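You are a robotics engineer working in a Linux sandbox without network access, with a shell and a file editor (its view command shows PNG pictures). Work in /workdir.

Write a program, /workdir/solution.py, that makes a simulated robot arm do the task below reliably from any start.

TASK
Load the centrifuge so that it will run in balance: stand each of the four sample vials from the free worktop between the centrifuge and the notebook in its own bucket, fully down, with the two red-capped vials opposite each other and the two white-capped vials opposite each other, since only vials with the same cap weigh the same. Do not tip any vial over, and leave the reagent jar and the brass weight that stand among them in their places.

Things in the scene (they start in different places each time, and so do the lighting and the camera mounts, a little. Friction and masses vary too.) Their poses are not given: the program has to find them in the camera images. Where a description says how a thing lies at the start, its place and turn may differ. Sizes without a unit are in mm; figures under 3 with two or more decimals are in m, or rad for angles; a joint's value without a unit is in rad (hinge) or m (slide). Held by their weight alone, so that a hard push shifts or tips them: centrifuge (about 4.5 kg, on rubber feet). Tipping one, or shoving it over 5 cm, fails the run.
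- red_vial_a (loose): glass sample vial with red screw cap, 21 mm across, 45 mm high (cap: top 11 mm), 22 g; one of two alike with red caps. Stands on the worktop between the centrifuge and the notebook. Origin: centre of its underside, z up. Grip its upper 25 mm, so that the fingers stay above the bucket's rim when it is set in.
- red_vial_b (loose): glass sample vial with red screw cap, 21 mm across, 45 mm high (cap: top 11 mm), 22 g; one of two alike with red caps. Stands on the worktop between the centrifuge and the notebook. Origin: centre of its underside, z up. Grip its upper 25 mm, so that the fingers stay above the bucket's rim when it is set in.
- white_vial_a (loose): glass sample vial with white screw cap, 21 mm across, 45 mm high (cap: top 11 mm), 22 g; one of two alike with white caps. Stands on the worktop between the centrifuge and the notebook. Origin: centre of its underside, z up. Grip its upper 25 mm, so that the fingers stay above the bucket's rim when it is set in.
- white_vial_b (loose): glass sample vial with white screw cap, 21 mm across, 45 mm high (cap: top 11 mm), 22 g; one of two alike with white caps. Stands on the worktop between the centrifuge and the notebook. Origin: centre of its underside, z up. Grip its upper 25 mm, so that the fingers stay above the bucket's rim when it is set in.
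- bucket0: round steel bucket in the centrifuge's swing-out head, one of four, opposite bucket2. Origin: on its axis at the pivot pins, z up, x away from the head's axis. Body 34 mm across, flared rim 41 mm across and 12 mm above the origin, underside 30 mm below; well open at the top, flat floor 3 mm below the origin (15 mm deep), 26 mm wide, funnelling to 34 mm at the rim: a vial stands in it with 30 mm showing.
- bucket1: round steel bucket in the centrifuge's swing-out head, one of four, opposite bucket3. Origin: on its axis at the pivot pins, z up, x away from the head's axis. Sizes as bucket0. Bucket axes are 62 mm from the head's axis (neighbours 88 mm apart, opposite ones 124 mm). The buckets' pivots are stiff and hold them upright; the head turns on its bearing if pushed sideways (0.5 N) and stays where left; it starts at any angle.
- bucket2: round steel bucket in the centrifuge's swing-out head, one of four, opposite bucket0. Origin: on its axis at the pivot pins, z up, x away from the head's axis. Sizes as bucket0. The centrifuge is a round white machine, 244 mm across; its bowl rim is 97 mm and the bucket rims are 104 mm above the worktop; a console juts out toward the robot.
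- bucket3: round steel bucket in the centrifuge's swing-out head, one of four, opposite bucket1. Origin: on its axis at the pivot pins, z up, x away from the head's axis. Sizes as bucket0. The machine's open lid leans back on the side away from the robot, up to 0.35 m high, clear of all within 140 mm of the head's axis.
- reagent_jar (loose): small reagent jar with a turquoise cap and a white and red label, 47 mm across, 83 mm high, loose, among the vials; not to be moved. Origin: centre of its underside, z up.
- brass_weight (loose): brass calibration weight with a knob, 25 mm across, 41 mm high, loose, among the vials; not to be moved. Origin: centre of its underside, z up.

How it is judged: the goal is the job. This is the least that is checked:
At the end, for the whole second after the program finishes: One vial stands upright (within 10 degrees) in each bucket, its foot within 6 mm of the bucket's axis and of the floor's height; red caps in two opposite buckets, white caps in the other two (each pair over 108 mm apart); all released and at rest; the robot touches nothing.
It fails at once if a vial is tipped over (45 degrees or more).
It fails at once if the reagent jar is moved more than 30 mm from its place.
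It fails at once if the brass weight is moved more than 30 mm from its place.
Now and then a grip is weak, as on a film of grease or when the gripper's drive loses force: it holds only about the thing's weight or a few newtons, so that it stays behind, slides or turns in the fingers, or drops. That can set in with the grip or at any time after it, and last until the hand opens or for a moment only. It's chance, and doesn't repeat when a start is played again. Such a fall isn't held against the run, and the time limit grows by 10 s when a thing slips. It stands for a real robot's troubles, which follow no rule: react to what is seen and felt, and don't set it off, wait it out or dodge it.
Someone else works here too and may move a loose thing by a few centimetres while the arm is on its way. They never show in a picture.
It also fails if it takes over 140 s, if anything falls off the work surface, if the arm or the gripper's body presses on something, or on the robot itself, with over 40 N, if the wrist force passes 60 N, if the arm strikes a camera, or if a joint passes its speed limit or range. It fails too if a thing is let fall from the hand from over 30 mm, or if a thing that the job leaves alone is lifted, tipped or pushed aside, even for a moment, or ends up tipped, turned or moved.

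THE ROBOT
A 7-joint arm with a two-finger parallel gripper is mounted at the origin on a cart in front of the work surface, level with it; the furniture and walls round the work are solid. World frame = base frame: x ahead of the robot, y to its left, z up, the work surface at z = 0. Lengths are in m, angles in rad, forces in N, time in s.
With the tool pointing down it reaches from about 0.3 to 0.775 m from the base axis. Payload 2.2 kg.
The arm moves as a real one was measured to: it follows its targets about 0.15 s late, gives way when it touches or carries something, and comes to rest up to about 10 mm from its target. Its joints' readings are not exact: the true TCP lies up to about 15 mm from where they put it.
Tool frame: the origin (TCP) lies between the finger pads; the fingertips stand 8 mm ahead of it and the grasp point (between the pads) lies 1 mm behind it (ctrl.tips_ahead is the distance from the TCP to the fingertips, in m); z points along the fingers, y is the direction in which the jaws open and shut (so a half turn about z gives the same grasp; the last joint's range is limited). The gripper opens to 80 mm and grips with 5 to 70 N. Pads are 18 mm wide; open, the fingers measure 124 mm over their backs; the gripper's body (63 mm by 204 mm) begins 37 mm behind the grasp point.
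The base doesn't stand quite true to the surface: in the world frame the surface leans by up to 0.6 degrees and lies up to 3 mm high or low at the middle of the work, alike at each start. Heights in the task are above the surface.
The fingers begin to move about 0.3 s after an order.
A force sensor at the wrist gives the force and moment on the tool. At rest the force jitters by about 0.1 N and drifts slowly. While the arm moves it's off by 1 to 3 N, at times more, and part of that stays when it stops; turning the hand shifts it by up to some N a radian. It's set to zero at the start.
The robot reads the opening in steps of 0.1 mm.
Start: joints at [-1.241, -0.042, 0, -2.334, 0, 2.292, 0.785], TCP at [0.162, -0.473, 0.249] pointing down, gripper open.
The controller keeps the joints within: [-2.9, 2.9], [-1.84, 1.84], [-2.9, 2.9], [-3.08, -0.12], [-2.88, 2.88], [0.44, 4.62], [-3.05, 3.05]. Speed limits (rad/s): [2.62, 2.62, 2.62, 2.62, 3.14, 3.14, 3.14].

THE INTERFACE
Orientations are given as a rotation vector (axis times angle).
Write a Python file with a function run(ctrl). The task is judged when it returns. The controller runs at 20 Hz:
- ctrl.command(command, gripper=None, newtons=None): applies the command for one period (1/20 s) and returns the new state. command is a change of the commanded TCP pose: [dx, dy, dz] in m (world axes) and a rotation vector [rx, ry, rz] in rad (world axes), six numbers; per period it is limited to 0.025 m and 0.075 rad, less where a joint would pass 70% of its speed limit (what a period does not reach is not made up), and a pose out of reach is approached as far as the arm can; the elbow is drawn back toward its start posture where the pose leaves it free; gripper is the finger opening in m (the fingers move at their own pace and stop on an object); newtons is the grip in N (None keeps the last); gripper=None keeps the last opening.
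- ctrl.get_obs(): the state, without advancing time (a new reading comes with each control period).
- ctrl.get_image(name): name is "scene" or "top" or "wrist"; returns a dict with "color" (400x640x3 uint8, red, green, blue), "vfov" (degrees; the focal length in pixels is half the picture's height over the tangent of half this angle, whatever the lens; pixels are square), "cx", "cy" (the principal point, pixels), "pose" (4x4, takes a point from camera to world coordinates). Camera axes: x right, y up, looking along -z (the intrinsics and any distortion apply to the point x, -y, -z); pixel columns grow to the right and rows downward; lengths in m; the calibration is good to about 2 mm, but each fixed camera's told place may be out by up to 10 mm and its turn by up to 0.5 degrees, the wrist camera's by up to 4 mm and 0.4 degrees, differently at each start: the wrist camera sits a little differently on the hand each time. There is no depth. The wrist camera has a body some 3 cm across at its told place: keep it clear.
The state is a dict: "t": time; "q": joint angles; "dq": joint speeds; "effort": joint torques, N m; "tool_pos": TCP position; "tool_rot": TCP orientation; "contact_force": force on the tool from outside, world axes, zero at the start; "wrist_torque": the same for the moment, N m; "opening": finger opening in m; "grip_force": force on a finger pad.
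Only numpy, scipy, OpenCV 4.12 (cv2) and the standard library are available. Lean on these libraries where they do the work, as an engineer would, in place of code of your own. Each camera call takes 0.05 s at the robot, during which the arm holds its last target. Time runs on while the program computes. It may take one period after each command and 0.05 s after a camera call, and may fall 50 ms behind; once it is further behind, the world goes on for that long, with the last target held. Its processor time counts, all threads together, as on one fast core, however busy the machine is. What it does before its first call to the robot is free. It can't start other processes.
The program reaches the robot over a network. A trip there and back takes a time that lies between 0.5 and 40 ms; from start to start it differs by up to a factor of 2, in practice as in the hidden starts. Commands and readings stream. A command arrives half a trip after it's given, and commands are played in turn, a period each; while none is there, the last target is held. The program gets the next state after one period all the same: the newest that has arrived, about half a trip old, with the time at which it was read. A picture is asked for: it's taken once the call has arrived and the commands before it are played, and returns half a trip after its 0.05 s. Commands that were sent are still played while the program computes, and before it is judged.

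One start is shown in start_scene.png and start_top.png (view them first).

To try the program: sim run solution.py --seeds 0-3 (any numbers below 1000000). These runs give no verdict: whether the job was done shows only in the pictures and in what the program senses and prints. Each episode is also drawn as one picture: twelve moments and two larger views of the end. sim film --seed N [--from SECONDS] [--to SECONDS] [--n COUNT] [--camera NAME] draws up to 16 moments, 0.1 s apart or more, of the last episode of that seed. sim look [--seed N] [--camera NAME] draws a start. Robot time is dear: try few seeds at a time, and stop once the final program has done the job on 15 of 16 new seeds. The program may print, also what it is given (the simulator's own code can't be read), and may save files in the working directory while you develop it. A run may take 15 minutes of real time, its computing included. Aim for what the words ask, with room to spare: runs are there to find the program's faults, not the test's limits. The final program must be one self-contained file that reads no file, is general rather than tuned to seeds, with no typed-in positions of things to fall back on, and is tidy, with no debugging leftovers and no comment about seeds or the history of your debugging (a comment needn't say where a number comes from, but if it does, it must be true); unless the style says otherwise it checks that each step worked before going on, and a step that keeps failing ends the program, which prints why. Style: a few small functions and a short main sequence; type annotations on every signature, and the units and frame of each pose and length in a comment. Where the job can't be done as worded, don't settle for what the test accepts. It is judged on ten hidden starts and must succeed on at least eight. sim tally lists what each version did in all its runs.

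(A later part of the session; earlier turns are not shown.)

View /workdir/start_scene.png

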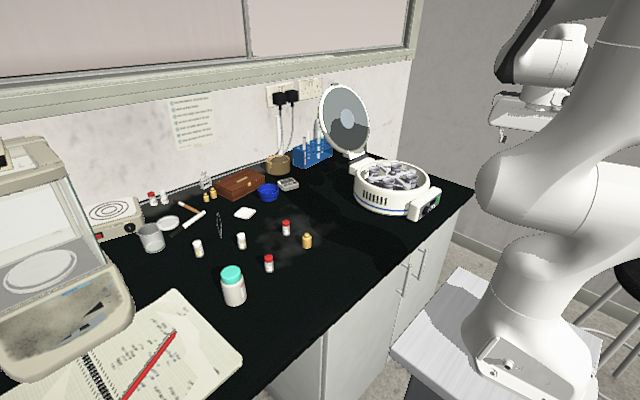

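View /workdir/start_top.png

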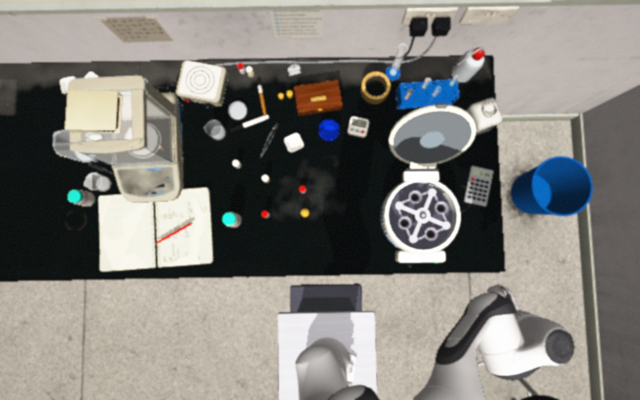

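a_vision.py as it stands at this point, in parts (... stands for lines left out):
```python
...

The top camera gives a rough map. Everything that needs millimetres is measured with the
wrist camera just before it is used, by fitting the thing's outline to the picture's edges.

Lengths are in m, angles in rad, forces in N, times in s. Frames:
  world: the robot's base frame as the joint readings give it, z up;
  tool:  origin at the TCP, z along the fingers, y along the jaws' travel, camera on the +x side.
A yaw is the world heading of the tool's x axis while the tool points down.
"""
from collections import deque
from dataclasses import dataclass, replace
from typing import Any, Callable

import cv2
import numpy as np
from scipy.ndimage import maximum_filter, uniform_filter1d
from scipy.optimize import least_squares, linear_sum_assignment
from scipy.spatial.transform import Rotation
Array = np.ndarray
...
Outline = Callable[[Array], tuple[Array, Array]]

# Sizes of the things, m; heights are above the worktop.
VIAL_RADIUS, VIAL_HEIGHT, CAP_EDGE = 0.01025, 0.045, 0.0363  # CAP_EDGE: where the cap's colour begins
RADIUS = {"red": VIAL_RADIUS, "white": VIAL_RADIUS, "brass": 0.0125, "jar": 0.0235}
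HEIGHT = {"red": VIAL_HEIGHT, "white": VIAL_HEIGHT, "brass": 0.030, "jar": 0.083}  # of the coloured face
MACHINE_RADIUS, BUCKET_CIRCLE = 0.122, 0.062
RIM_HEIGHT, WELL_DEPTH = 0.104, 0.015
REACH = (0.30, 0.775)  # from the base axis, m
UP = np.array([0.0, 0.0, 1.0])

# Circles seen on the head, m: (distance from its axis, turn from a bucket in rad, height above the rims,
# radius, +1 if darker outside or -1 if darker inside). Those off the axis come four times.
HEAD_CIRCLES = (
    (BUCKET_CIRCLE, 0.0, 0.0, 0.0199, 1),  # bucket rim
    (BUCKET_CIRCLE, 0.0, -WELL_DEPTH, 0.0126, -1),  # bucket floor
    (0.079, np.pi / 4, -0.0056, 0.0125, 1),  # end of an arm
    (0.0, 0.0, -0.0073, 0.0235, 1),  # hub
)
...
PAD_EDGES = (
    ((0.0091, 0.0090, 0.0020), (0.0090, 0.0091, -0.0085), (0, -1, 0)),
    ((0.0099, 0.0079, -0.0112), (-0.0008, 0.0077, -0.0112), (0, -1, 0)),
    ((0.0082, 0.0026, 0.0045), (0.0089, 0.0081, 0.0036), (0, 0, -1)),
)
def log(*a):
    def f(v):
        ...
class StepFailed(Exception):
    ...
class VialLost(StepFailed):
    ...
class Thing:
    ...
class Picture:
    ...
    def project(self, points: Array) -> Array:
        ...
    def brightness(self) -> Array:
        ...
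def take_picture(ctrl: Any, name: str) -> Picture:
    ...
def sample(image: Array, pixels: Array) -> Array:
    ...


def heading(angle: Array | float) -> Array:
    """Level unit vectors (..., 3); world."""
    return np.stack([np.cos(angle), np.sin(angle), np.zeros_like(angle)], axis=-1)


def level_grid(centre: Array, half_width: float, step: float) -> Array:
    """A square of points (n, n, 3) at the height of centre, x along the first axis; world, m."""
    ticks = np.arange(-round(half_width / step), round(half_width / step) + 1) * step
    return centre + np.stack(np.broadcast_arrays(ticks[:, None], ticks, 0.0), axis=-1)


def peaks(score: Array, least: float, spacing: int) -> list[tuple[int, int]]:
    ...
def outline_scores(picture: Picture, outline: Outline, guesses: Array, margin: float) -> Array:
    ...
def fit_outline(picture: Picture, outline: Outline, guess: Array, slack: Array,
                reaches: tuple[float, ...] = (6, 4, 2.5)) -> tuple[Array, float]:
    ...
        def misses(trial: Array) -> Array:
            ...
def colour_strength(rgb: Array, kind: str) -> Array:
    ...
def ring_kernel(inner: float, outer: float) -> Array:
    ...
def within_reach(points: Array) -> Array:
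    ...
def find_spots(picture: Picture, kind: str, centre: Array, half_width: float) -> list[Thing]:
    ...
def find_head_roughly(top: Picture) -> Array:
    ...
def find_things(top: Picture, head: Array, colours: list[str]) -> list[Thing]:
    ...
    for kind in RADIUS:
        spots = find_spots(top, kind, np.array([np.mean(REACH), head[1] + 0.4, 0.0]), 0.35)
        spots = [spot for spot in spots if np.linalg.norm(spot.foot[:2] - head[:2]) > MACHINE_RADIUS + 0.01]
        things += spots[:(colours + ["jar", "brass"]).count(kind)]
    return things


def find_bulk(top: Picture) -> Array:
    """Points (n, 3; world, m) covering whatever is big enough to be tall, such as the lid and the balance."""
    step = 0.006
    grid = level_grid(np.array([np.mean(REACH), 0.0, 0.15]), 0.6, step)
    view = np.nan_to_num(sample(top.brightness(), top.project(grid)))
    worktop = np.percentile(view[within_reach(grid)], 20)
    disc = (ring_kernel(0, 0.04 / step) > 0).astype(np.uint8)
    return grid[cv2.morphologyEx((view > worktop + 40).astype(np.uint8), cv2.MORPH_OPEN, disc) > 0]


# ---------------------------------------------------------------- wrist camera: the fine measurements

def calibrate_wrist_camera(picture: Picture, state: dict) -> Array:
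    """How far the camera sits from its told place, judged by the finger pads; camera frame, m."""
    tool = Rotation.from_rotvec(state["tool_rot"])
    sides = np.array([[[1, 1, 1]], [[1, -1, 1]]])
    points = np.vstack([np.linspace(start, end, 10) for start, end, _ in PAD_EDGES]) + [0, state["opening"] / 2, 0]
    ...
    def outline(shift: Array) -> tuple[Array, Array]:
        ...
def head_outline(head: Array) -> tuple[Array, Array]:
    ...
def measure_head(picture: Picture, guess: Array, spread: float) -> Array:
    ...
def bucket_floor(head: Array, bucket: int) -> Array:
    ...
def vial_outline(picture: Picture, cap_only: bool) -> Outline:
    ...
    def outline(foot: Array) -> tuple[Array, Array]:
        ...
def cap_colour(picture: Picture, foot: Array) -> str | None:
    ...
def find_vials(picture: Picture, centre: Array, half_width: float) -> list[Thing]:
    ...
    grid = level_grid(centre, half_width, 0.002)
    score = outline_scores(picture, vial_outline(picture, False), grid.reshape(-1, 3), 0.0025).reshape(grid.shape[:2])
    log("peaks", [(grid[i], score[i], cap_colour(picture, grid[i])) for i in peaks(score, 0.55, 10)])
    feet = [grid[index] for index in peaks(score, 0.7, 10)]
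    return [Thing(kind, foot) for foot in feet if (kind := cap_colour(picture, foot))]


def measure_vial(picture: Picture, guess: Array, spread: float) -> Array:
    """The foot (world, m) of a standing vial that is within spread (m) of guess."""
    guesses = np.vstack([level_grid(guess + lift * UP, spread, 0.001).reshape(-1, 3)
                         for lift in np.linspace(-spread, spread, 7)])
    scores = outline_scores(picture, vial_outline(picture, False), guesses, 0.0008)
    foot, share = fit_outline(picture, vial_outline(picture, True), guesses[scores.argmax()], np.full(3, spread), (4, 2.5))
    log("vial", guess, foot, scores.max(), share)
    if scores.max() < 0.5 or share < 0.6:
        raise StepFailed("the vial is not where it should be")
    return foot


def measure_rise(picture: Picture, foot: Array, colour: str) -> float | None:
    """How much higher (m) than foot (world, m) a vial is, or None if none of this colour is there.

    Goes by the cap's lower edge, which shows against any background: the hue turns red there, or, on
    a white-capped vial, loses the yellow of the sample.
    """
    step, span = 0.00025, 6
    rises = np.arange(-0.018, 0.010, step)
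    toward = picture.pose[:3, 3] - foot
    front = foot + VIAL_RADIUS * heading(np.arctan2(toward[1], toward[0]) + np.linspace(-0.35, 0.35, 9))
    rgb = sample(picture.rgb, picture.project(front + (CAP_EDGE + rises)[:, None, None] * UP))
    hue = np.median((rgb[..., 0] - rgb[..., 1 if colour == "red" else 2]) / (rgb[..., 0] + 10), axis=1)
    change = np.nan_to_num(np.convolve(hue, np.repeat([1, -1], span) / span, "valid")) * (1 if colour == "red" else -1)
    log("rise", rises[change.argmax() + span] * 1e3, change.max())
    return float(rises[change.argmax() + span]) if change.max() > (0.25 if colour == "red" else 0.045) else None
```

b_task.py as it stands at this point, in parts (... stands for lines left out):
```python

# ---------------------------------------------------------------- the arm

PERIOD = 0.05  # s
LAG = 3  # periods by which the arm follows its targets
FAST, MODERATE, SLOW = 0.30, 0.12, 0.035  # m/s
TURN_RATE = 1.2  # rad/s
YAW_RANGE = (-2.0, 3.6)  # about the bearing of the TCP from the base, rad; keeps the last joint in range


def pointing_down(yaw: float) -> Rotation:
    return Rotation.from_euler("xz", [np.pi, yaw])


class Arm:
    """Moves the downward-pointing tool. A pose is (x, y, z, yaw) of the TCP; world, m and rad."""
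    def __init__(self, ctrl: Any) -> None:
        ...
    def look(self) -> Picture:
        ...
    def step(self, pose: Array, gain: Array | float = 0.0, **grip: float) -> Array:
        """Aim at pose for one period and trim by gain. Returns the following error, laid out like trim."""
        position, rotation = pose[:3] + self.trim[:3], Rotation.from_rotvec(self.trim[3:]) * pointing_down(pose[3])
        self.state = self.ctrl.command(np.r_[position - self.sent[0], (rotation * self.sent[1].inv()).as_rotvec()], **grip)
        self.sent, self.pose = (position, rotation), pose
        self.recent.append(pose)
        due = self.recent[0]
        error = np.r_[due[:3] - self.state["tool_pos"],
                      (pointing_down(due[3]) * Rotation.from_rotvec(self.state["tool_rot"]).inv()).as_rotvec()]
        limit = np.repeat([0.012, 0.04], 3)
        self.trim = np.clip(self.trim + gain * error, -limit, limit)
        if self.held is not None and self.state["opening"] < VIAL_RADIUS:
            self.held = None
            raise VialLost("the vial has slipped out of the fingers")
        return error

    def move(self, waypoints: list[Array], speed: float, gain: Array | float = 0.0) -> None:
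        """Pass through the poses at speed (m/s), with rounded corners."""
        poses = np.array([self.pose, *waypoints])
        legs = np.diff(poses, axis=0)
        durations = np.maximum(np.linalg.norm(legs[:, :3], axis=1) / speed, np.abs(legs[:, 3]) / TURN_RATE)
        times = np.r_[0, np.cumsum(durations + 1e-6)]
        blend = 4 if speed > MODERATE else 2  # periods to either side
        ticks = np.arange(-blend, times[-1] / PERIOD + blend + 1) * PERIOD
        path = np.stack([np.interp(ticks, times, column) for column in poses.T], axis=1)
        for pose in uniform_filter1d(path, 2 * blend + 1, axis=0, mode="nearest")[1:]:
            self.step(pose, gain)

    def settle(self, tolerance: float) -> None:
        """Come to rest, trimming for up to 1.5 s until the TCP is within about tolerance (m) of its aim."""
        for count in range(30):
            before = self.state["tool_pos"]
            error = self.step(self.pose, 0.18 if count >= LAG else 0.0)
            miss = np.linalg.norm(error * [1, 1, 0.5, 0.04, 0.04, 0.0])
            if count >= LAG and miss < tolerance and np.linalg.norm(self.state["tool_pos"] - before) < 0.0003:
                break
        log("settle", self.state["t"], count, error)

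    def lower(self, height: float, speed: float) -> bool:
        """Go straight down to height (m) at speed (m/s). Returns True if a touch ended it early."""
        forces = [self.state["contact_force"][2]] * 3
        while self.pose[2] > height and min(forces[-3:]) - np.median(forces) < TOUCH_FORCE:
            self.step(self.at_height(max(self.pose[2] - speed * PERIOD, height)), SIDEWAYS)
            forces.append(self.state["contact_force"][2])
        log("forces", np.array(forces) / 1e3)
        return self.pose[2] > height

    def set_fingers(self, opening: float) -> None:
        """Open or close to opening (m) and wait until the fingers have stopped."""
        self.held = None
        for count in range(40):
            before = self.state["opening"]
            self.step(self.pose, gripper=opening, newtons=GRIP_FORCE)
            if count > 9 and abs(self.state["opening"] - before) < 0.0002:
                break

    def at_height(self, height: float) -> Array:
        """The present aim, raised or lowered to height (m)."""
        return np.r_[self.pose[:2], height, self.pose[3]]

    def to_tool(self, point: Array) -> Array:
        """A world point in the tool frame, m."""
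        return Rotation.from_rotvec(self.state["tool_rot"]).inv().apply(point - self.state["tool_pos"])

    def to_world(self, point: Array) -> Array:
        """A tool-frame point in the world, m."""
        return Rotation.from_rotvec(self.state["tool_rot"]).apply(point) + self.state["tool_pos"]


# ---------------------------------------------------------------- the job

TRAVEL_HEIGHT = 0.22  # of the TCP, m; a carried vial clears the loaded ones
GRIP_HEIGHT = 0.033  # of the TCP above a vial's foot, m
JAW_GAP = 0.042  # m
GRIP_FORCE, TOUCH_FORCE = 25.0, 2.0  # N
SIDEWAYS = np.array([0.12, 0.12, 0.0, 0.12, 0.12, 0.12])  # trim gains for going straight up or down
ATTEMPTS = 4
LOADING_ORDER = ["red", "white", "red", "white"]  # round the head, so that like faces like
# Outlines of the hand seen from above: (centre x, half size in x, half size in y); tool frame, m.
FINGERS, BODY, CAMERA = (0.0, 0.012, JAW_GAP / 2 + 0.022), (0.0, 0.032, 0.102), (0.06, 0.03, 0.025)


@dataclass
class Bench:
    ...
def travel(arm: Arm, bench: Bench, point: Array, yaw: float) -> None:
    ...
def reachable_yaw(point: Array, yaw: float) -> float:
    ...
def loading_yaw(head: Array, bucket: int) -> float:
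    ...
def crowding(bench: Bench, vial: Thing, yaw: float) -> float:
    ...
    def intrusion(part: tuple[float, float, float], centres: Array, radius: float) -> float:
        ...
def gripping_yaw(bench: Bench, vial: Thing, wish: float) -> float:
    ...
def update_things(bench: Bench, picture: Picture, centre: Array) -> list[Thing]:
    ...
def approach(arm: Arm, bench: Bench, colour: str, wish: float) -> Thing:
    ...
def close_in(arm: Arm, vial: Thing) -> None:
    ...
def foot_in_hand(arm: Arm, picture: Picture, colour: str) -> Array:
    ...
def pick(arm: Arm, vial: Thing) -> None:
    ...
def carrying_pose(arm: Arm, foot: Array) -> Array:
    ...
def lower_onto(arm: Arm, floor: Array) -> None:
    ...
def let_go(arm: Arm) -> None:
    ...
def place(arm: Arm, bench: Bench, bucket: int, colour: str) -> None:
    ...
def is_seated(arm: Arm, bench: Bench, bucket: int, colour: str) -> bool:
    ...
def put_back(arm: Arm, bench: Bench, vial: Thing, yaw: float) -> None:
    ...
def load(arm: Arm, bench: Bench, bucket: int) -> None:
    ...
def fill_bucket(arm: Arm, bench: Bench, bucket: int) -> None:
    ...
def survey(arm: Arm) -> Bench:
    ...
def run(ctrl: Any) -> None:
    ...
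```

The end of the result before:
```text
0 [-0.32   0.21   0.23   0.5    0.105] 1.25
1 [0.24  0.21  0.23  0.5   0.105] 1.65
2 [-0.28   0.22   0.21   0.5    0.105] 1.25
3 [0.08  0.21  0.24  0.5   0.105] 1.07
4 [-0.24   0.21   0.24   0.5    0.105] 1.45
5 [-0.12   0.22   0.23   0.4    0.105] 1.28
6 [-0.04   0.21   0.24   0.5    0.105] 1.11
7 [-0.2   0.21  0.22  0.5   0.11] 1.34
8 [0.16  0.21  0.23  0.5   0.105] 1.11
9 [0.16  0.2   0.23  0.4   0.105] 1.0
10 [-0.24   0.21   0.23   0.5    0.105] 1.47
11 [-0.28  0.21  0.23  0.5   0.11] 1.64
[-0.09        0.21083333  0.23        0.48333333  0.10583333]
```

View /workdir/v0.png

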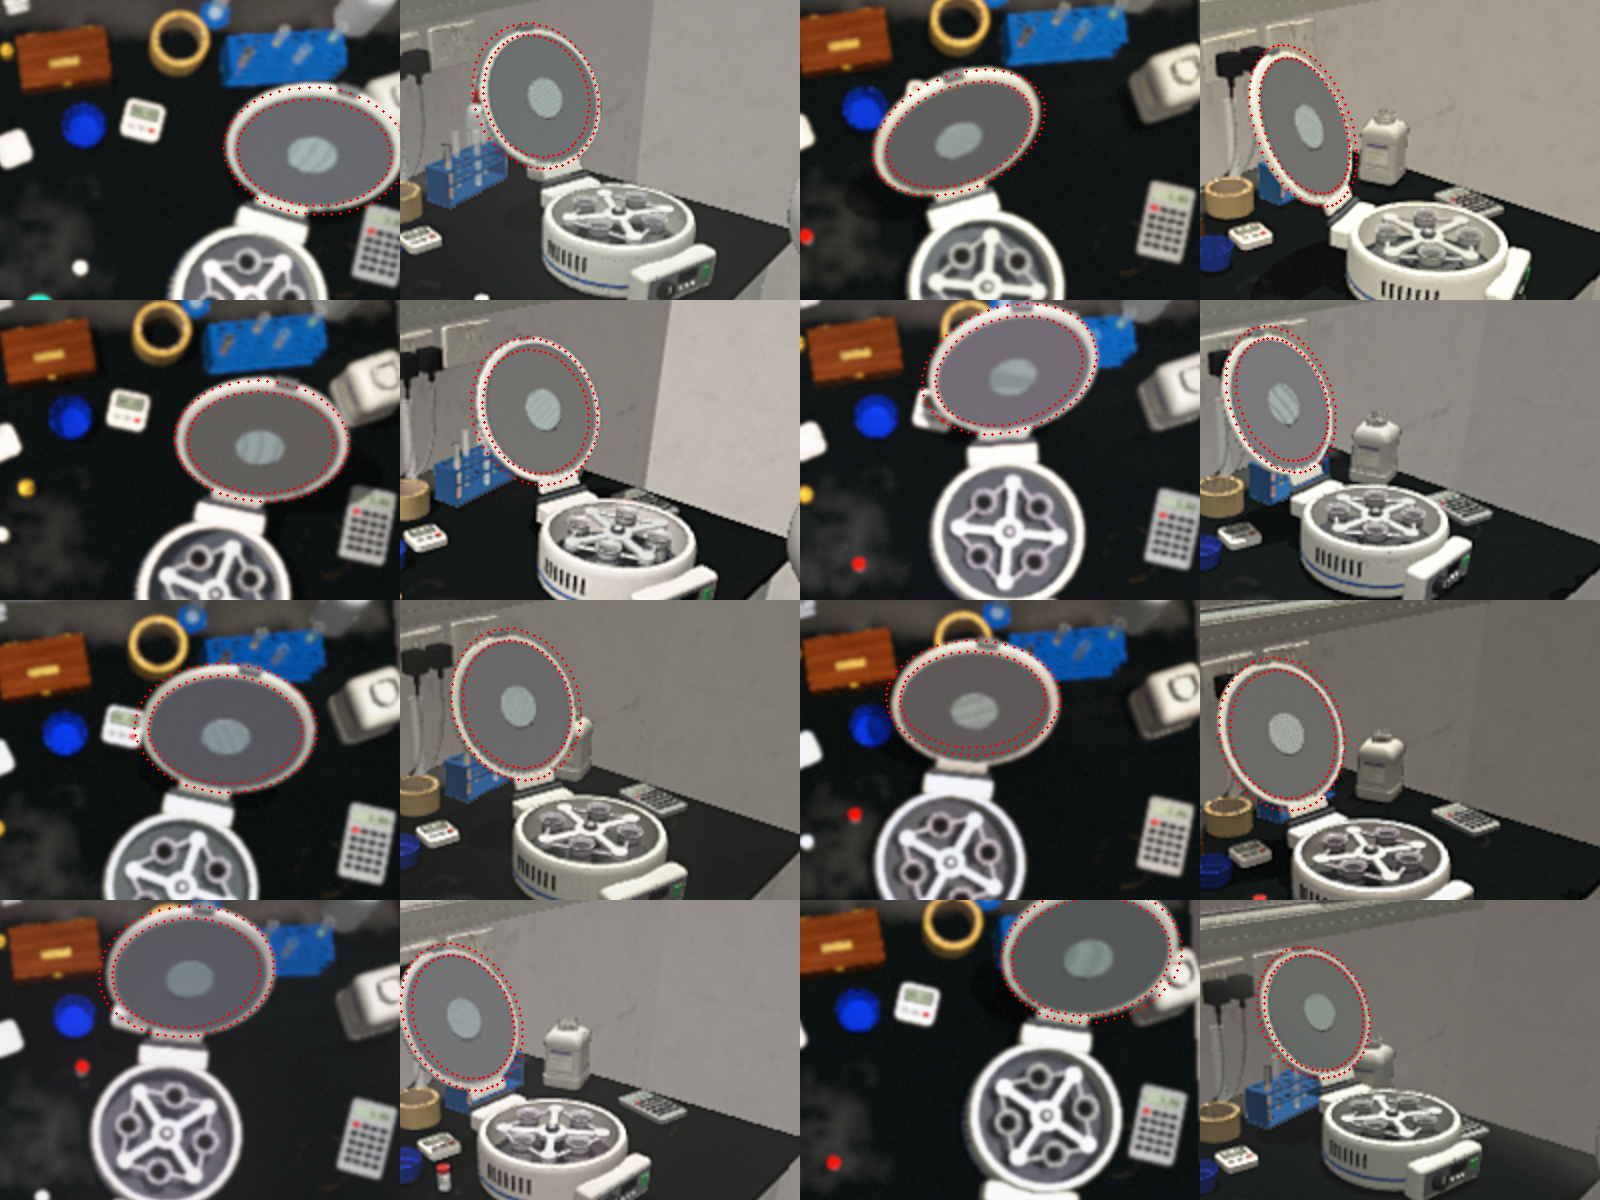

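```bash
cd /workdir; python3 - <<'E'
s=open('a_vision.py').read()
s=s.replace("A yaw is the world heading of the tool's x axis while the tool points down.\n",
"""A pose is (x, y, z, yaw, lean): the TCP in the world, the heading of the tool's x axis, and how far the
hand leans from upright toward its camera's side.
""")
s=s.replace("REACH = (0.30","""LID_BACK, LID_HEIGHT, LID_LEAN, LID_RADIUS, LID_RIM = 0.211, 0.233, 0.49, 0.121, 0.015  # a disc; lean in rad
# The hinge and the console: (from, to) behind the head's axis, half width, height; m.
MACHINE_BLOCKS = ((0.115, 0.165, 0.057, 0.12), (-0.16, -0.115, 0.078, 0.10))
REACH = (0.30""")
a=s.index('def find_bulk'); b=s.index('# ---------------------------------------------------------------- wrist camera')
s=s[:a]+'''def lid_outline(head: Array, facing: Array, radius: float) -> tuple[Array, Array]:
    """A circle on the lid, darker inside, where the hinge lies at heading facing (..., 1; rad) from the head."""
    angles = np.linspace(0, 2 * np.pi, 72, endpoint=False)[:, None]
    slope = np.sin(LID_LEAN) * heading(facing) + np.cos(LID_LEAN) * UP
    outward = np.cos(angles) * heading(facing + np.pi / 2) + np.sin(angles) * slope
    return np.r_[head[:2], LID_HEIGHT] + LID_BACK * heading(facing) + radius * outward, -outward


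def find_machine(top: Picture, head: Array) -> Array:
    """Points (n, 3) on the edges of the centrifuge; world axes, m, from the worktop under the head's axis."""
    facings = np.radians(np.arange(-40, 41))[:, None]
    scores = outline_scores(top, lambda facing: lid_outline(head, facing, LID_RADIUS - LID_RIM), facings, 0.007)
    facing = facings[scores.argmax()]
    log("lid", facing, scores.max())
    back, left = heading(facing[0]), heading(facing[0] + np.pi / 2)
    lid = lid_outline(np.zeros(2), facing, LID_RADIUS)[0]
    blocks = [along * back + across * left + height * UP for start, end, half, height in MACHINE_BLOCKS
              for along in np.linspace(start, end, 4) for across in np.linspace(-half, half, 12)]
    return np.vstack([circle(RIM_HEIGHT * UP, MACHINE_RADIUS), lid, lid + 0.02 * back, blocks])


def find_bulk(top: Picture, head: Array) -> Array:
    """Points (n, 3; world, m) over whatever else is big enough that it may be tall, such as the balance."""
    step = 0.008
    grid = level_grid(np.array([np.mean(REACH), head[1] + 0.55, RIM_HEIGHT]), 0.3, step)
    view = np.nan_to_num(sample(top.brightness(), top.project(grid)))
    worktop = np.percentile(view[within_reach(grid)], 20)
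    disc = (ring_kernel(0, 0.04 / step) > 0).astype(np.uint8)
    bulky = cv2.morphologyEx((view > worktop + 40).astype(np.uint8), cv2.MORPH_OPEN, disc)
    return grid[(bulky > cv2.erode(bulky, disc[3:-3, 3:-3])) & (grid[..., 0] > REACH[0])]


'''+s[b:]
s=s.replace('''def level_grid(''','''def circle(centre: Array, radius: float) -> Array:
    """Points (n, 3) round a level circle; world, m."""
    return centre + radius * heading(np.linspace(0, 2 * np.pi, 48, endpoint=False))


def level_grid(''')
s=s.replace('''    Goes by the cap's lower edge, which shows against any background: the hue turns red there, or, on
    a white-capped vial, loses the yellow of the sample.''','''    Goes by the cap's lower edge, which shows against any background: going up, the vial turns red
    there or, if its cap is white, darker and less yellow.''')
a=s.index("    hue = np.median(")
s=s[:a]+'''    red, green, blue = np.moveaxis(rgb + 10, -1, 0)
    cues = np.median([1 - green / red] * 2 if colour == "red" else [blue / red, blue / red / 2 - np.log(red)], axis=2)
    hue, edge = (np.nan_to_num(np.convolve(cue, np.repeat([1, -1], span) / span, "valid")) for cue in cues)
    best = (edge * (hue > (0.25 if colour == "red" else 0.02))).argmax()
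    log("rise", rises[best + span] * 1e3, hue[best], edge[best], hue.max())
    return float(rises[best + span]) if hue.max() > (0.25 if colour == "red" else 0.045) else None
'''
open('a_vision.py','w').write(s)

s=open('b_task.py').read()
a=s.index("def pointing_down"); b=s.index("    def look(")
s=s[:a]+'''def orientation(pose: Array) -> Rotation:
    """Tool to world, for a pose."""
    return Rotation.from_euler("xyz", [np.pi, pose[4], pose[3]])


def backed_off(pose: Array, height: float) -> Array:
    """The pose slid along the tool's axis until the TCP is at height (world, m)."""
    return np.r_[pose[:3] + (height - pose[2]) * (UP + np.tan(pose[4]) * heading(pose[3])), pose[3:]]


class Arm:
    """Moves the hand through poses, and takes calibrated pictures with its camera."""

    def __init__(self, ctrl: Any) -> None:
        self.ctrl = ctrl
        self.state = ctrl.get_obs()
        position, rotation = self.state["tool_pos"], Rotation.from_rotvec(self.state["tool_rot"])
        self.sent = (position, rotation)  # the controller's target; world, m
        self.pose = np.r_[position, rotation.as_euler("xyz")[2], 0.0]  # the pose aimed at
        self.home = self.pose  # out of the top camera's way
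        self.recent = deque([self.pose] * (LAG + 1), maxlen=LAG + 1)
        self.trim = np.zeros(6)  # added to the aim against friction and sag; world, m and rotation vector
        self.held: Array | None = None  # the foot of the vial in the fingers; tool frame, m
        self.camera_shift = calibrate_wrist_camera(take_picture(ctrl, "wrist"), self.state)  # camera frame, m

'''+s[b:]
s=s.replace("pointing_down(pose[3])","orientation(pose)").replace("pointing_down(due[3])","orientation(due)")
s=s.replace("np.abs(legs[:, 3]) / TURN_RATE","np.linalg.norm(legs[:, 3:], axis=1) / TURN_RATE")
s=s.replace("self.step(self.pose, 0.18 if count >= LAG else 0.0)","self.step(self.pose, 0.0 if count < LAG else 0.3 if still else 0.15)\n            still = np.linalg.norm(self.state[\"tool_pos\"] - before) < 0.0002")
s=s.replace("""if count >= LAG and miss < tolerance and np.linalg.norm(self.state["tool_pos"] - before) < 0.0003:""","if count >= LAG and miss < tolerance and still:")
s=s.replace("        for count in range(30):\n            before","        still = False\n        for count in range(30):\n            before")
a=s.index("    def lower("); b=s.index("    def set_fingers")
s=s[:a]+'''    def lower(self, goal: Array, speed: float) -> bool:
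        """Go down to the pose goal at speed (m/s). Returns True if a touch ended it early."""
        forces = [self.state["contact_force"][2]] * 3
        for pose in np.linspace(self.pose, goal, int(np.linalg.norm(goal - self.pose) / speed / PERIOD) + 2)[1:]:
            self.step(pose, SIDEWAYS)
            forces.append(self.state["contact_force"][2])
            if min(forces[-3:]) - np.median(forces) > TOUCH_FORCE:
                log("forces", np.array(forces) / 1e3)
                return True
        return False

'''+s[b:]
a=s.index("    def at_height"); b=s.index("    def to_tool")
s=s[:a]+s[b:]
s=s.replace("SIDEWAYS = np.array([0.12, 0.12, 0.0, 0.12, 0.12, 0.12])  # trim gains for going straight up or down\n","")
s=s.replace("YAW_RANGE =","TOUCH_FORCE = 2.0  # N\nGRIP_FORCE = 25.0  # N\nSIDEWAYS = np.array([0.12, 0.12, 0.0, 0.12, 0.12, 0.12])  # trim gains for going up or down\nYAW_RANGE =")
s=s[:s.index("# ---------------------------------------------------------------- the job")]+'''# ---------------------------------------------------------------- choosing a grip

GRIP_HEIGHT = 0.033  # of the TCP above a vial's foot, m
JAW_GAP = 0.042  # m
LEAN = 0.35  # rad; for vials that an upright hand cannot get at
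# The hand as boxes that reach back along its path: (centre x, half size in x and y, front z); tool frame, m.
HAND = np.array([(0.0, 0.012, JAW_GAP / 2 + 0.022, 0.008),  # fingers
                 (0.0, 0.032, 0.102, -0.038),  # body
                 (0.06, 0.03, 0.028, -0.038),  # camera and its view
                 (0.0, 0.05, 0.05, -0.10)])  # wrist


@dataclass
class Bench:
    head: Array  # see find_head_roughly
    things: list[Thing]  # those on the worktop
    machine: Array  # see find_machine
    bulk: Array  # see find_bulk


def reachable_yaw(point: Array, yaw: float) -> float:
    """The yaw (rad) nearest to the given heading that the last joint allows above a world point (m)."""
    low, high = np.arctan2(point[1], point[0]) + np.array(YAW_RANGE)
    middle = (low + high) / 2
    return float(np.clip(middle + (yaw - middle + np.pi) % (2 * np.pi) - np.pi, low, high))


def clearance(pose: Array, points: Array) -> float:
    """The least gap (m, negative for overlap) between world points and the hand on its way in to pose."""
    x, y, z = orientation(pose).inv().apply(points - pose[:3]).T[..., None]
    beyond = np.stack([np.abs(x - HAND[:, 0]) - HAND[:, 1], np.abs(y) - HAND[:, 2], z - HAND[:, 3]])
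    return float(np.min(np.linalg.norm(beyond.clip(0), axis=0) + beyond.max(axis=0).clip(max=0), initial=1.0))


def awkwardness(bench: Bench, vial: Thing, grips: list[Array]) -> Array:
    """For each gripping pose, how far (m) it falls short of ample room, with a charge for leaning."""
    solids = np.vstack([bench.machine + np.r_[bench.head[:2], 0]]
                       + [circle(thing.foot * [1, 1, 0] + max(HEIGHT[thing.kind], VIAL_HEIGHT) * UP, RADIUS[thing.kind])
                          for thing in bench.things if thing is not vial])
    return np.array([max(0.025 - clearance(grip, solids), 0) + 0.2 * max(0.025 - clearance(grip, bench.bulk), 0)
                     + 0.015 * grip[4] / LEAN for grip in grips])


def gripping_pose(vial: Thing, yaw: float, lean: float) -> Array:
    return np.r_[vial.foot + GRIP_HEIGHT * UP, yaw, lean]


def best_grip(bench: Bench, vial: Thing, wish: float) -> tuple[float, Array]:
    """The least awkwardness (m) and its gripping pose; among equals, the one with its yaw nearest wish (rad)."""
    yaws = np.arctan2(vial.foot[1], vial.foot[0]) + np.linspace(*YAW_RANGE, 57)
    grips = [gripping_pose(vial, yaw, lean) for lean in (0.0, LEAN) for yaw in yaws]
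    costs = awkwardness(bench, vial, grips)
    best = np.argmin(costs + 0.001 * np.abs(np.array(grips)[:, 3] - wish))
    return costs[best], grips[best]


# ---------------------------------------------------------------- the job

TRAVEL_HEIGHT = 0.22  # of the TCP, world, m; a carried vial clears the loaded ones
ATTEMPTS = 4
LOADING_ORDER = ["red", "white", "red", "white"]  # round the head, so that like faces like


def travel(arm: Arm, bench: Bench, pose: Array) -> None:
    """Go to travel height behind pose, crossing and turning on the side of the head away from the lid."""
    start, end = backed_off(arm.pose, TRAVEL_HEIGHT), backed_off(pose, TRAVEL_HEIGHT)
    lane = np.r_[bench.head[0], bench.head[1] + 0.4, np.full(3, np.inf)]  # upper bounds on the pose
    arm.move([start, np.minimum(start, lane), np.minimum(end, lane), end], FAST)
    arm.settle(0.010)


def over_bucket(head: Array, bucket: int, lean: float) -> Array:
    """The pose above a bucket that has the camera over the hub, whence it sees the most of the head."""
    floor = bucket_floor(head, bucket)
    yaw = reachable_yaw(floor, head[3] + bucket * np.pi / 2 + np.pi)
    return np.r_[floor[:2], TRAVEL_HEIGHT, yaw, lean]


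def update_things(bench: Bench, picture: Picture, centre: Array) -> list[Thing]:
    """Correct the map from a wrist picture of the worktop about centre (world, m). Returns the things seen."""
    seen = find_vials(picture, centre, 0.09)
    for kind in ("jar", "brass"):
        seen += [spot for spot in find_spots(picture, kind, centre, 0.16)
                 if all(np.linalg.norm(spot.foot - thing.foot) > 0.025 for thing in seen)][:1]
    gaps = np.array([[np.linalg.norm(old.foot - new.foot) if old.kind == new.kind else 1.0 for new in seen]
                     for old in bench.things]).clip(max=0.08)
    replaced = [old for old, new in zip(*linear_sum_assignment(gaps)) if gaps[old, new] < 0.08]
    log("seen", [(t.kind, t.foot) for t in seen], [bench.things[i].foot for i in replaced])
    bench.things = seen + [thing for index, thing in enumerate(bench.things) if index not in replaced]
    return seen


def approach(arm: Arm, bench: Bench, colour: str, wish: float) -> Thing:
    """Line the hand up behind a vial of this colour, at a yaw near wish (rad) if there is room."""
    options = [best_grip(bench, thing, wish) for thing in bench.things if thing.kind == colour]
    if not options:
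        raise VialLost(f"no {colour} vial is standing on the worktop")
    _, grip = min(options, key=lambda option: option[0])
    for _ in range(3):
        travel(arm, bench, grip)
        centre = grip[:3] * [1, 1, 0]
        vials = [thing for thing in update_things(bench, arm.look(), centre) if thing.kind == colour]
        if not vials:
            raise VialLost(f"the {colour} vial is not where it was")
        vial = min(vials, key=lambda thing: np.linalg.norm(thing.foot - centre))
        cost, grip = best_grip(bench, vial, arm.pose[3])
        log("approach", arm.state["t"], arm.pose, grip, cost * 1e3, awkwardness(bench, vial, [gripping_pose(vial, *arm.pose[3:])]))
        if awkwardness(bench, vial, [gripping_pose(vial, *arm.pose[3:])])[0] < cost + 0.004:
            return vial
    raise StepFailed("found no steady way to grip the vial")


def close_in(arm: Arm, vial: Thing) -> None:
    """Bring the open fingers down round the vial ahead of the hand, measuring it anew on the way."""
    def behind(height: float) -> Array:
        return backed_off(gripping_pose(vial, *arm.pose[3:]), vial.foot[2] + height)

    arm.move([behind(0.19), behind(0.095)], 0.6 * FAST)
    arm.settle(0.006)
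    vial.foot = measure_vial(arm.look(), vial, 0.015)
    arm.move([behind(VIAL_HEIGHT + 0.02)], MODERATE)
    arm.settle(0.003)
    vial.foot = measure_vial(arm.look(), vial, 0.003)
    if arm.lower(behind(GRIP_HEIGHT), SLOW):
        raise StepFailed("the fingers met something on the way down")
    arm.settle(0.002)


def foot_in_hand(arm: Arm, picture: Picture, foot: Array, colour: str) -> Array:
    """The foot (tool frame, m) of the vial in the fingers, should it be seen to have slid up or down from foot."""
    foot = arm.to_world(foot)
    return arm.to_tool(foot + (measure_rise(picture, foot, colour) or 0.0) * UP)


def pick(arm: Arm, vial: Thing) -> None:
    """Grip the vial between the open fingers and lift it, checking that the grip holds."""
    picture = arm.look()
    log("before grip", arm.to_tool(vial.foot), outline_scores(picture, vial_outline(picture, False), vial.foot[None], 0.003)[0])
    if outline_scores(picture, vial_outline(picture, False), vial.foot[None], 0.003)[0] < 0.35:
        raise StepFailed("the vial is not between the fingers")
    gripped = foot_in_hand(arm, picture, arm.to_tool(vial.foot), vial.kind) * [1, 0, 1]
    arm.set_fingers(0.0)
    log("gripped", arm.state["t"], arm.state["opening"], arm.state["grip_force"], arm.state["contact_force"] / 1e3)
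    if abs(arm.state["opening"] - 2 * VIAL_RADIUS) > 0.003:
        raise StepFailed("the fingers did not close on the vial")
    arm.held = gripped
    arm.move([backed_off(arm.pose, arm.pose[2] + 0.018)], MODERATE / 2)
    arm.settle(0.012)
    arm.held = foot_in_hand(arm, arm.look(), gripped, vial.kind)
    if arm.held[2] - gripped[2] > 0.003 or arm.state["grip_force"] < GRIP_FORCE / 2:
        raise StepFailed("the grip is weak")


def carrying_pose(arm: Arm, foot: Array) -> Array:
    """The pose, at the present yaw and lean, that puts the held vial's foot at a world point (m)."""
    return np.r_[foot - orientation(arm.pose).apply(arm.held), arm.pose[3:]]


def lower_onto(arm: Arm, floor: Array) -> None:
    """Lower the held vial until it touches, at most just past floor (world, m), then stop pressing."""
    arm.lower(carrying_pose(arm, floor - 0.009 * UP), 0.6 * SLOW)
    log("touch", arm.state["t"], arm.to_world(arm.held) - floor, arm.state["contact_force"] / 1e3)
    arm.move([np.r_[arm.pose[:2], arm.state["tool_pos"][2], arm.pose[3:]]], MODERATE)


def let_go(arm: Arm) -> None:
    """Open the fingers and draw them back, clear of the vial."""
    arm.set_fingers(JAW_GAP)
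    arm.move([backed_off(arm.pose, min(arm.pose[2] + 0.035, TRAVEL_HEIGHT))], MODERATE)
    arm.settle(0.012)


def place(arm: Arm, bench: Bench, bucket: int, colour: str) -> None:
    """Carry the held vial to the bucket, stand it on its floor and let go."""
    travel(arm, bench, over_bucket(bench.head, bucket, arm.pose[4]))
    for spread, over_rim, tolerance in ((0.015, 0.012, 0.003), (0.003, 0.005, 0.0012)):
        picture = arm.look()
        bench.head = measure_head(picture, bench.head, spread)
        arm.held = foot_in_hand(arm, picture, arm.held, colour)
        arm.move([carrying_pose(arm, bucket_floor(bench.head, bucket) + (WELL_DEPTH + over_rim) * UP)], MODERATE)
        arm.settle(tolerance)
    floor = bucket_floor(bench.head, bucket)
    lower_onto(arm, floor)
    gap = arm.to_world(foot_in_hand(arm, arm.look(), arm.held, colour))[2] - floor[2]
    if gap > 0.006:
        raise StepFailed(f"the vial stopped {gap * 1000:.0f} mm above the bucket's floor")
    let_go(arm)


def is_seated(arm: Arm, bench: Bench, bucket: int, colour: str) -> bool:
    """Whether a vial of this colour stands fully down in the bucket below the hand."""
    picture = arm.look()
    bench.head = measure_head(picture, bench.head, 0.009)
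    rise = measure_rise(picture, bucket_floor(bench.head, bucket), colour)
    return rise is not None and abs(rise) < 0.007


def put_back(arm: Arm, bench: Bench, vial: Thing, grip: Array) -> None:
    """Stand the held vial where it was gripped, at the pose grip."""
    if arm.pose[2] > RIM_HEIGHT:
        arm.move([np.r_[arm.pose[:2], TRAVEL_HEIGHT, arm.pose[3:]]], MODERATE)
        travel(arm, bench, grip)
    arm.move([carrying_pose(arm, vial.foot + 0.008 * UP)], MODERATE)
    arm.settle(0.002)
    lower_onto(arm, vial.foot)


def load(arm: Arm, bench: Bench, bucket: int) -> None:
    """One attempt at filling the bucket. If it fails, the hand is left empty."""
    colour = LOADING_ORDER[bucket]
    vial = approach(arm, bench, colour, over_bucket(bench.head, bucket, 0.0)[3])
    try:
        close_in(arm, vial)
        grip = arm.pose
        pick(arm, vial)
        place(arm, bench, bucket, colour)
    except StepFailed:
        if arm.held is not None:
            put_back(arm, bench, vial, grip)
        let_go(arm)
        raise
    if not is_seated(arm, bench, bucket, colour):
        raise VialLost("the vial is not standing in its bucket")
    bench.things = [thing for thing in bench.things if thing is not vial]


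def fill_bucket(arm: Arm, bench: Bench, bucket: int) -> None:
    """Load the bucket, trying again after a failure and mapping the worktop anew after a loss."""
    for _ in range(ATTEMPTS):
        try:
            return load(arm, bench, bucket)
        except StepFailed as failure:
            print(f"bucket {bucket}, at {arm.state['t']:.0f} s: {failure}")
            lost = isinstance(failure, VialLost) and arm.pose[2] > RIM_HEIGHT
        if lost:
            travel(arm, bench, over_bucket(bench.head, bucket, 0.0))
            seated = is_seated(arm, bench, bucket, LOADING_ORDER[bucket])
            travel(arm, bench, np.r_[arm.home[:3], reachable_yaw(arm.home, arm.pose[3]), 0.0])
            bench.things = find_things(take_picture(arm.ctrl, "top"), bench.head, LOADING_ORDER[bucket + seated:])
            if seated:
                return None
    raise StepFailed(f"bucket {bucket} could not be loaded in {ATTEMPTS} attempts")


def survey(arm: Arm) -> Bench:
    """Map the worktop from the top camera, then measure the head from above it."""
    top = take_picture(arm.ctrl, "top")
    head = find_head_roughly(top)
    bench = Bench(head, find_things(top, head, LOADING_ORDER), find_machine(top, head), find_bulk(top, head))
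    arm.step(arm.pose, gripper=JAW_GAP)
    travel(arm, bench, np.r_[head[:3], 0.0, 0.0])
    bench.head = measure_head(arm.look(), head, 0.027)
    for thing in bench.things:  # the top camera is out by much the same everywhere
        thing.foot[:2] += bench.head[:2] - head[:2]
    return bench


def run(ctrl: Any) -> None:
    cv2.setNumThreads(1)
    try:
        arm = Arm(ctrl)
        bench = survey(arm)
        for bucket in range(4):
            fill_bucket(arm, bench, bucket)
        print("All four vials are seated.")
    except StepFailed as failure:
        print(f"Stopped: {failure}")
'''
open('b_task.py','w').write(s)

s=open('a_vision.py').read()
a=s.index('def measure_vial'); b=s.index('def measure_rise')
s=s[:a]+'''def measure_vial(picture: Picture, vial: Thing, spread: float) -> Array:
    """The foot (world, m) of a standing vial that is within spread (m) of where the map has it."""
    guesses = np.vstack([level_grid(vial.foot + lift * UP, spread, 0.001).reshape(-1, 3)
                         for lift in np.linspace(-spread, spread, 7)])
    scores = outline_scores(picture, vial_outline(picture, False), guesses, 0.0008)
    if vial.kind == "red":
        picture = replace(picture, rgb=picture.rgb - picture.rgb[..., 1:2])  # keeps the red, drops the greys
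    foot, share = fit_outline(picture, vial_outline(picture, True), guesses[scores.argmax()], np.full(3, spread), (4, 2.5))
    log("vial", vial.foot, foot, scores.max(), share)
    if scores.max() < 0.45 or share < 0.5:
        raise StepFailed("the vial is not where it should be")
    return foot


'''+s[b:]
open('a_vision.py','w').write(s)
E
cat a_vision.py b_task.py > sol.py
cat > t9.py <<'E'
from sol import *
import sol,lib,time,pickle
def P(im): return Picture(im['color'].astype('f4'),lib.K(im)[0],np.array([im['cx'],im['cy']]),im['pose'])
out=[]
for k,(o,d) in enumerate(lib.snaps()):
    top=P(d['top']); h=find_head_roughly(top); b=Bench(h,find_things(top,h,LOADING_ORDER),find_machine(top,h),find_bulk(top,h))
    t=time.process_time()
    r=[best_grip(b,v,0.) for v in b.things if v.kind in('red','white')]
    print(k,len(b.things),len(b.bulk),[(round(c*1e3),round(g[3],1),g[4]) for c,g in [(c,g.tolist()) for c,g in r]],round(time.process_time()-t,2))
    a=d['top']['color'][...,::-1].copy()
    for u in top.project(np.vstack([b.bulk,b.machine+np.r_[h[:2],0]])): cv2.circle(a,tuple(u.round().astype(int)),0,(255,0,255),-1)
    for c,g in r:
        for cx,hx,hy,z in HAND[1:3]:
            q=orientation(g).apply([[cx+i*hx,j*hy,z] for i,j in((1,1),(1,-1),(-1,-1),(-1,1))])+g[:3]; cv2.polylines(a,[top.project(q).round().astype('i4')],True,(0,255,0) if g[4]==0 else (0,0,255))
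    out.append(a[70:280,150:500])
cv2.imwrite('v0.png',np.vstack([np.hstack(out[i:i+4]) for i in range(0,20,4)]))
E
python3 t9.py
```

View /workdir/v0.png

```text
lid [-314.2] 0.874
0 6 281 [(0, -0.3, 0.0), (0, 0.0, 0.0), (4, -1.2, 0.0), (0, -0.2, 0.0)] 0.15
lid [261.8] 0.868
1 6 289 [(0, -0.5, 0.0), (6, 0.9, 0.0), (0, -0.0, 0.0), (9, 1.7, 0.0)] 0.26
lid [-261.8] 0.895
2 6 234 [(0, -0.8, 0.0), (8, -0.3, 0.0), (0, -0.8, 0.0), (0, -0.0, 0.0)] 0.27
lid [52.4] 0.8
3 6 261 [(0, -0.5, 0.0), (0, 1.6, 0.0), (0, 0.0, 0.0), (0, 2.9, 0.0)] 0.31
lid [-261.8] 0.852
4 6 326 [(0, -0.6, 0.0), (0, 0.2, 0.0), (0, 0.0, 0.0), (0, -0.0, 0.0)] 0.31
lid [-139.6] 0.883
5 6 413 [(0, -0.1, 0.0), (4, 1.0, 0.0), (0, -0.5, 0.0), (0, 0.6, 0.0)] 0.33
lid [-69.8] 0.761
6 6 306 [(15, 1.2, 0.35), (10, 0.4, 0.0), (0, 1.4, 0.0), (3, -1.4, 0.0)] 0.26
lid [-174.5] 0.841
7 6 295 [(13, -0.7, 0.0), (0, 0.0, 0.0), (10, -1.1, 0.0), (0, 0.1, 0.0)] 0.29
lid [157.1] 0.749
8 6 297 [(0, 0.0, 0.0), (0, 0.0, 0.0), (6, 0.7, 0.0), (0, -0.6, 0.0)] 0.3
lid [157.1] 0.751
9 6 227 [(0, 0.0, 0.0), (0, 0.6, 0.0), (0, 1.1, 0.0), (0, -0.2, 0.0)] 0.29
lid [-226.9] 0.883
10 6 259 [(0, 0.0, 0.0), (0, 0.5, 0.0), (0, 4.0, 0.0), (0, 0.0, 0.0)] 0.28
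lid [-279.3] 0.899
11 6 388 [(0, -0.0, 0.0), (0, 1.5, 0.0), (0, -1.0, 0.0), (0, 0.6, 0.0)] 0.29
lid [-209.4] 0.848
12 6 291 [(0, 0.9, 0.0), (0, -1.1, 0.0), (0, 0.0, 0.0), (0, 0.0, 0.0)] 0.15
lid [-157.1] 0.839
13 6 342 [(0, 0.0, 0.0), (0, -0.0, 0.0), (10, -0.6, 0.0), (18, 1.8, 0.0)] 0.17
lid [226.9] 0.824
14 6 302 [(0, -0.3, 0.0), (0, 0.0, 0.0), (0, -0.0, 0.0), (9, 2.7, 0.0)] 0.18
lid [-279.3] 0.905
15 6 261 [(0, -0.0, 0.0), (6, -1.7, 0.0), (0, 0.1, 0.0), (0, -1.4, 0.0)] 0.21
lid [-87.3] 0.882
16 6 327 [(5, 0.9, 0.0), (0, 0.2, 0.0), (0, 0.0, 0.0), (0, -0.6, 0.0)] 0.31
lid [-104.7] 0.879
17 6 263 [(0, -0.3, 0.0), (0, -0.6, 0.0), (0, -0.0, 0.0), (0, 0.9, 0.0)] 0.28
lid [-261.8] 0.846
18 6 294 [(0, -0.0, 0.0), (0, -0.6, 0.0), (1, -1.4, 0.0), (0, 0.0, 0.0)] 0.29
lid [-279.3] 0.858
19 6 225 [(0, -0.0, 0.0), (0, -0.0, 0.0), (0, 2.5, 0.0), (0, -1.3, 0.0)] 0.3
```

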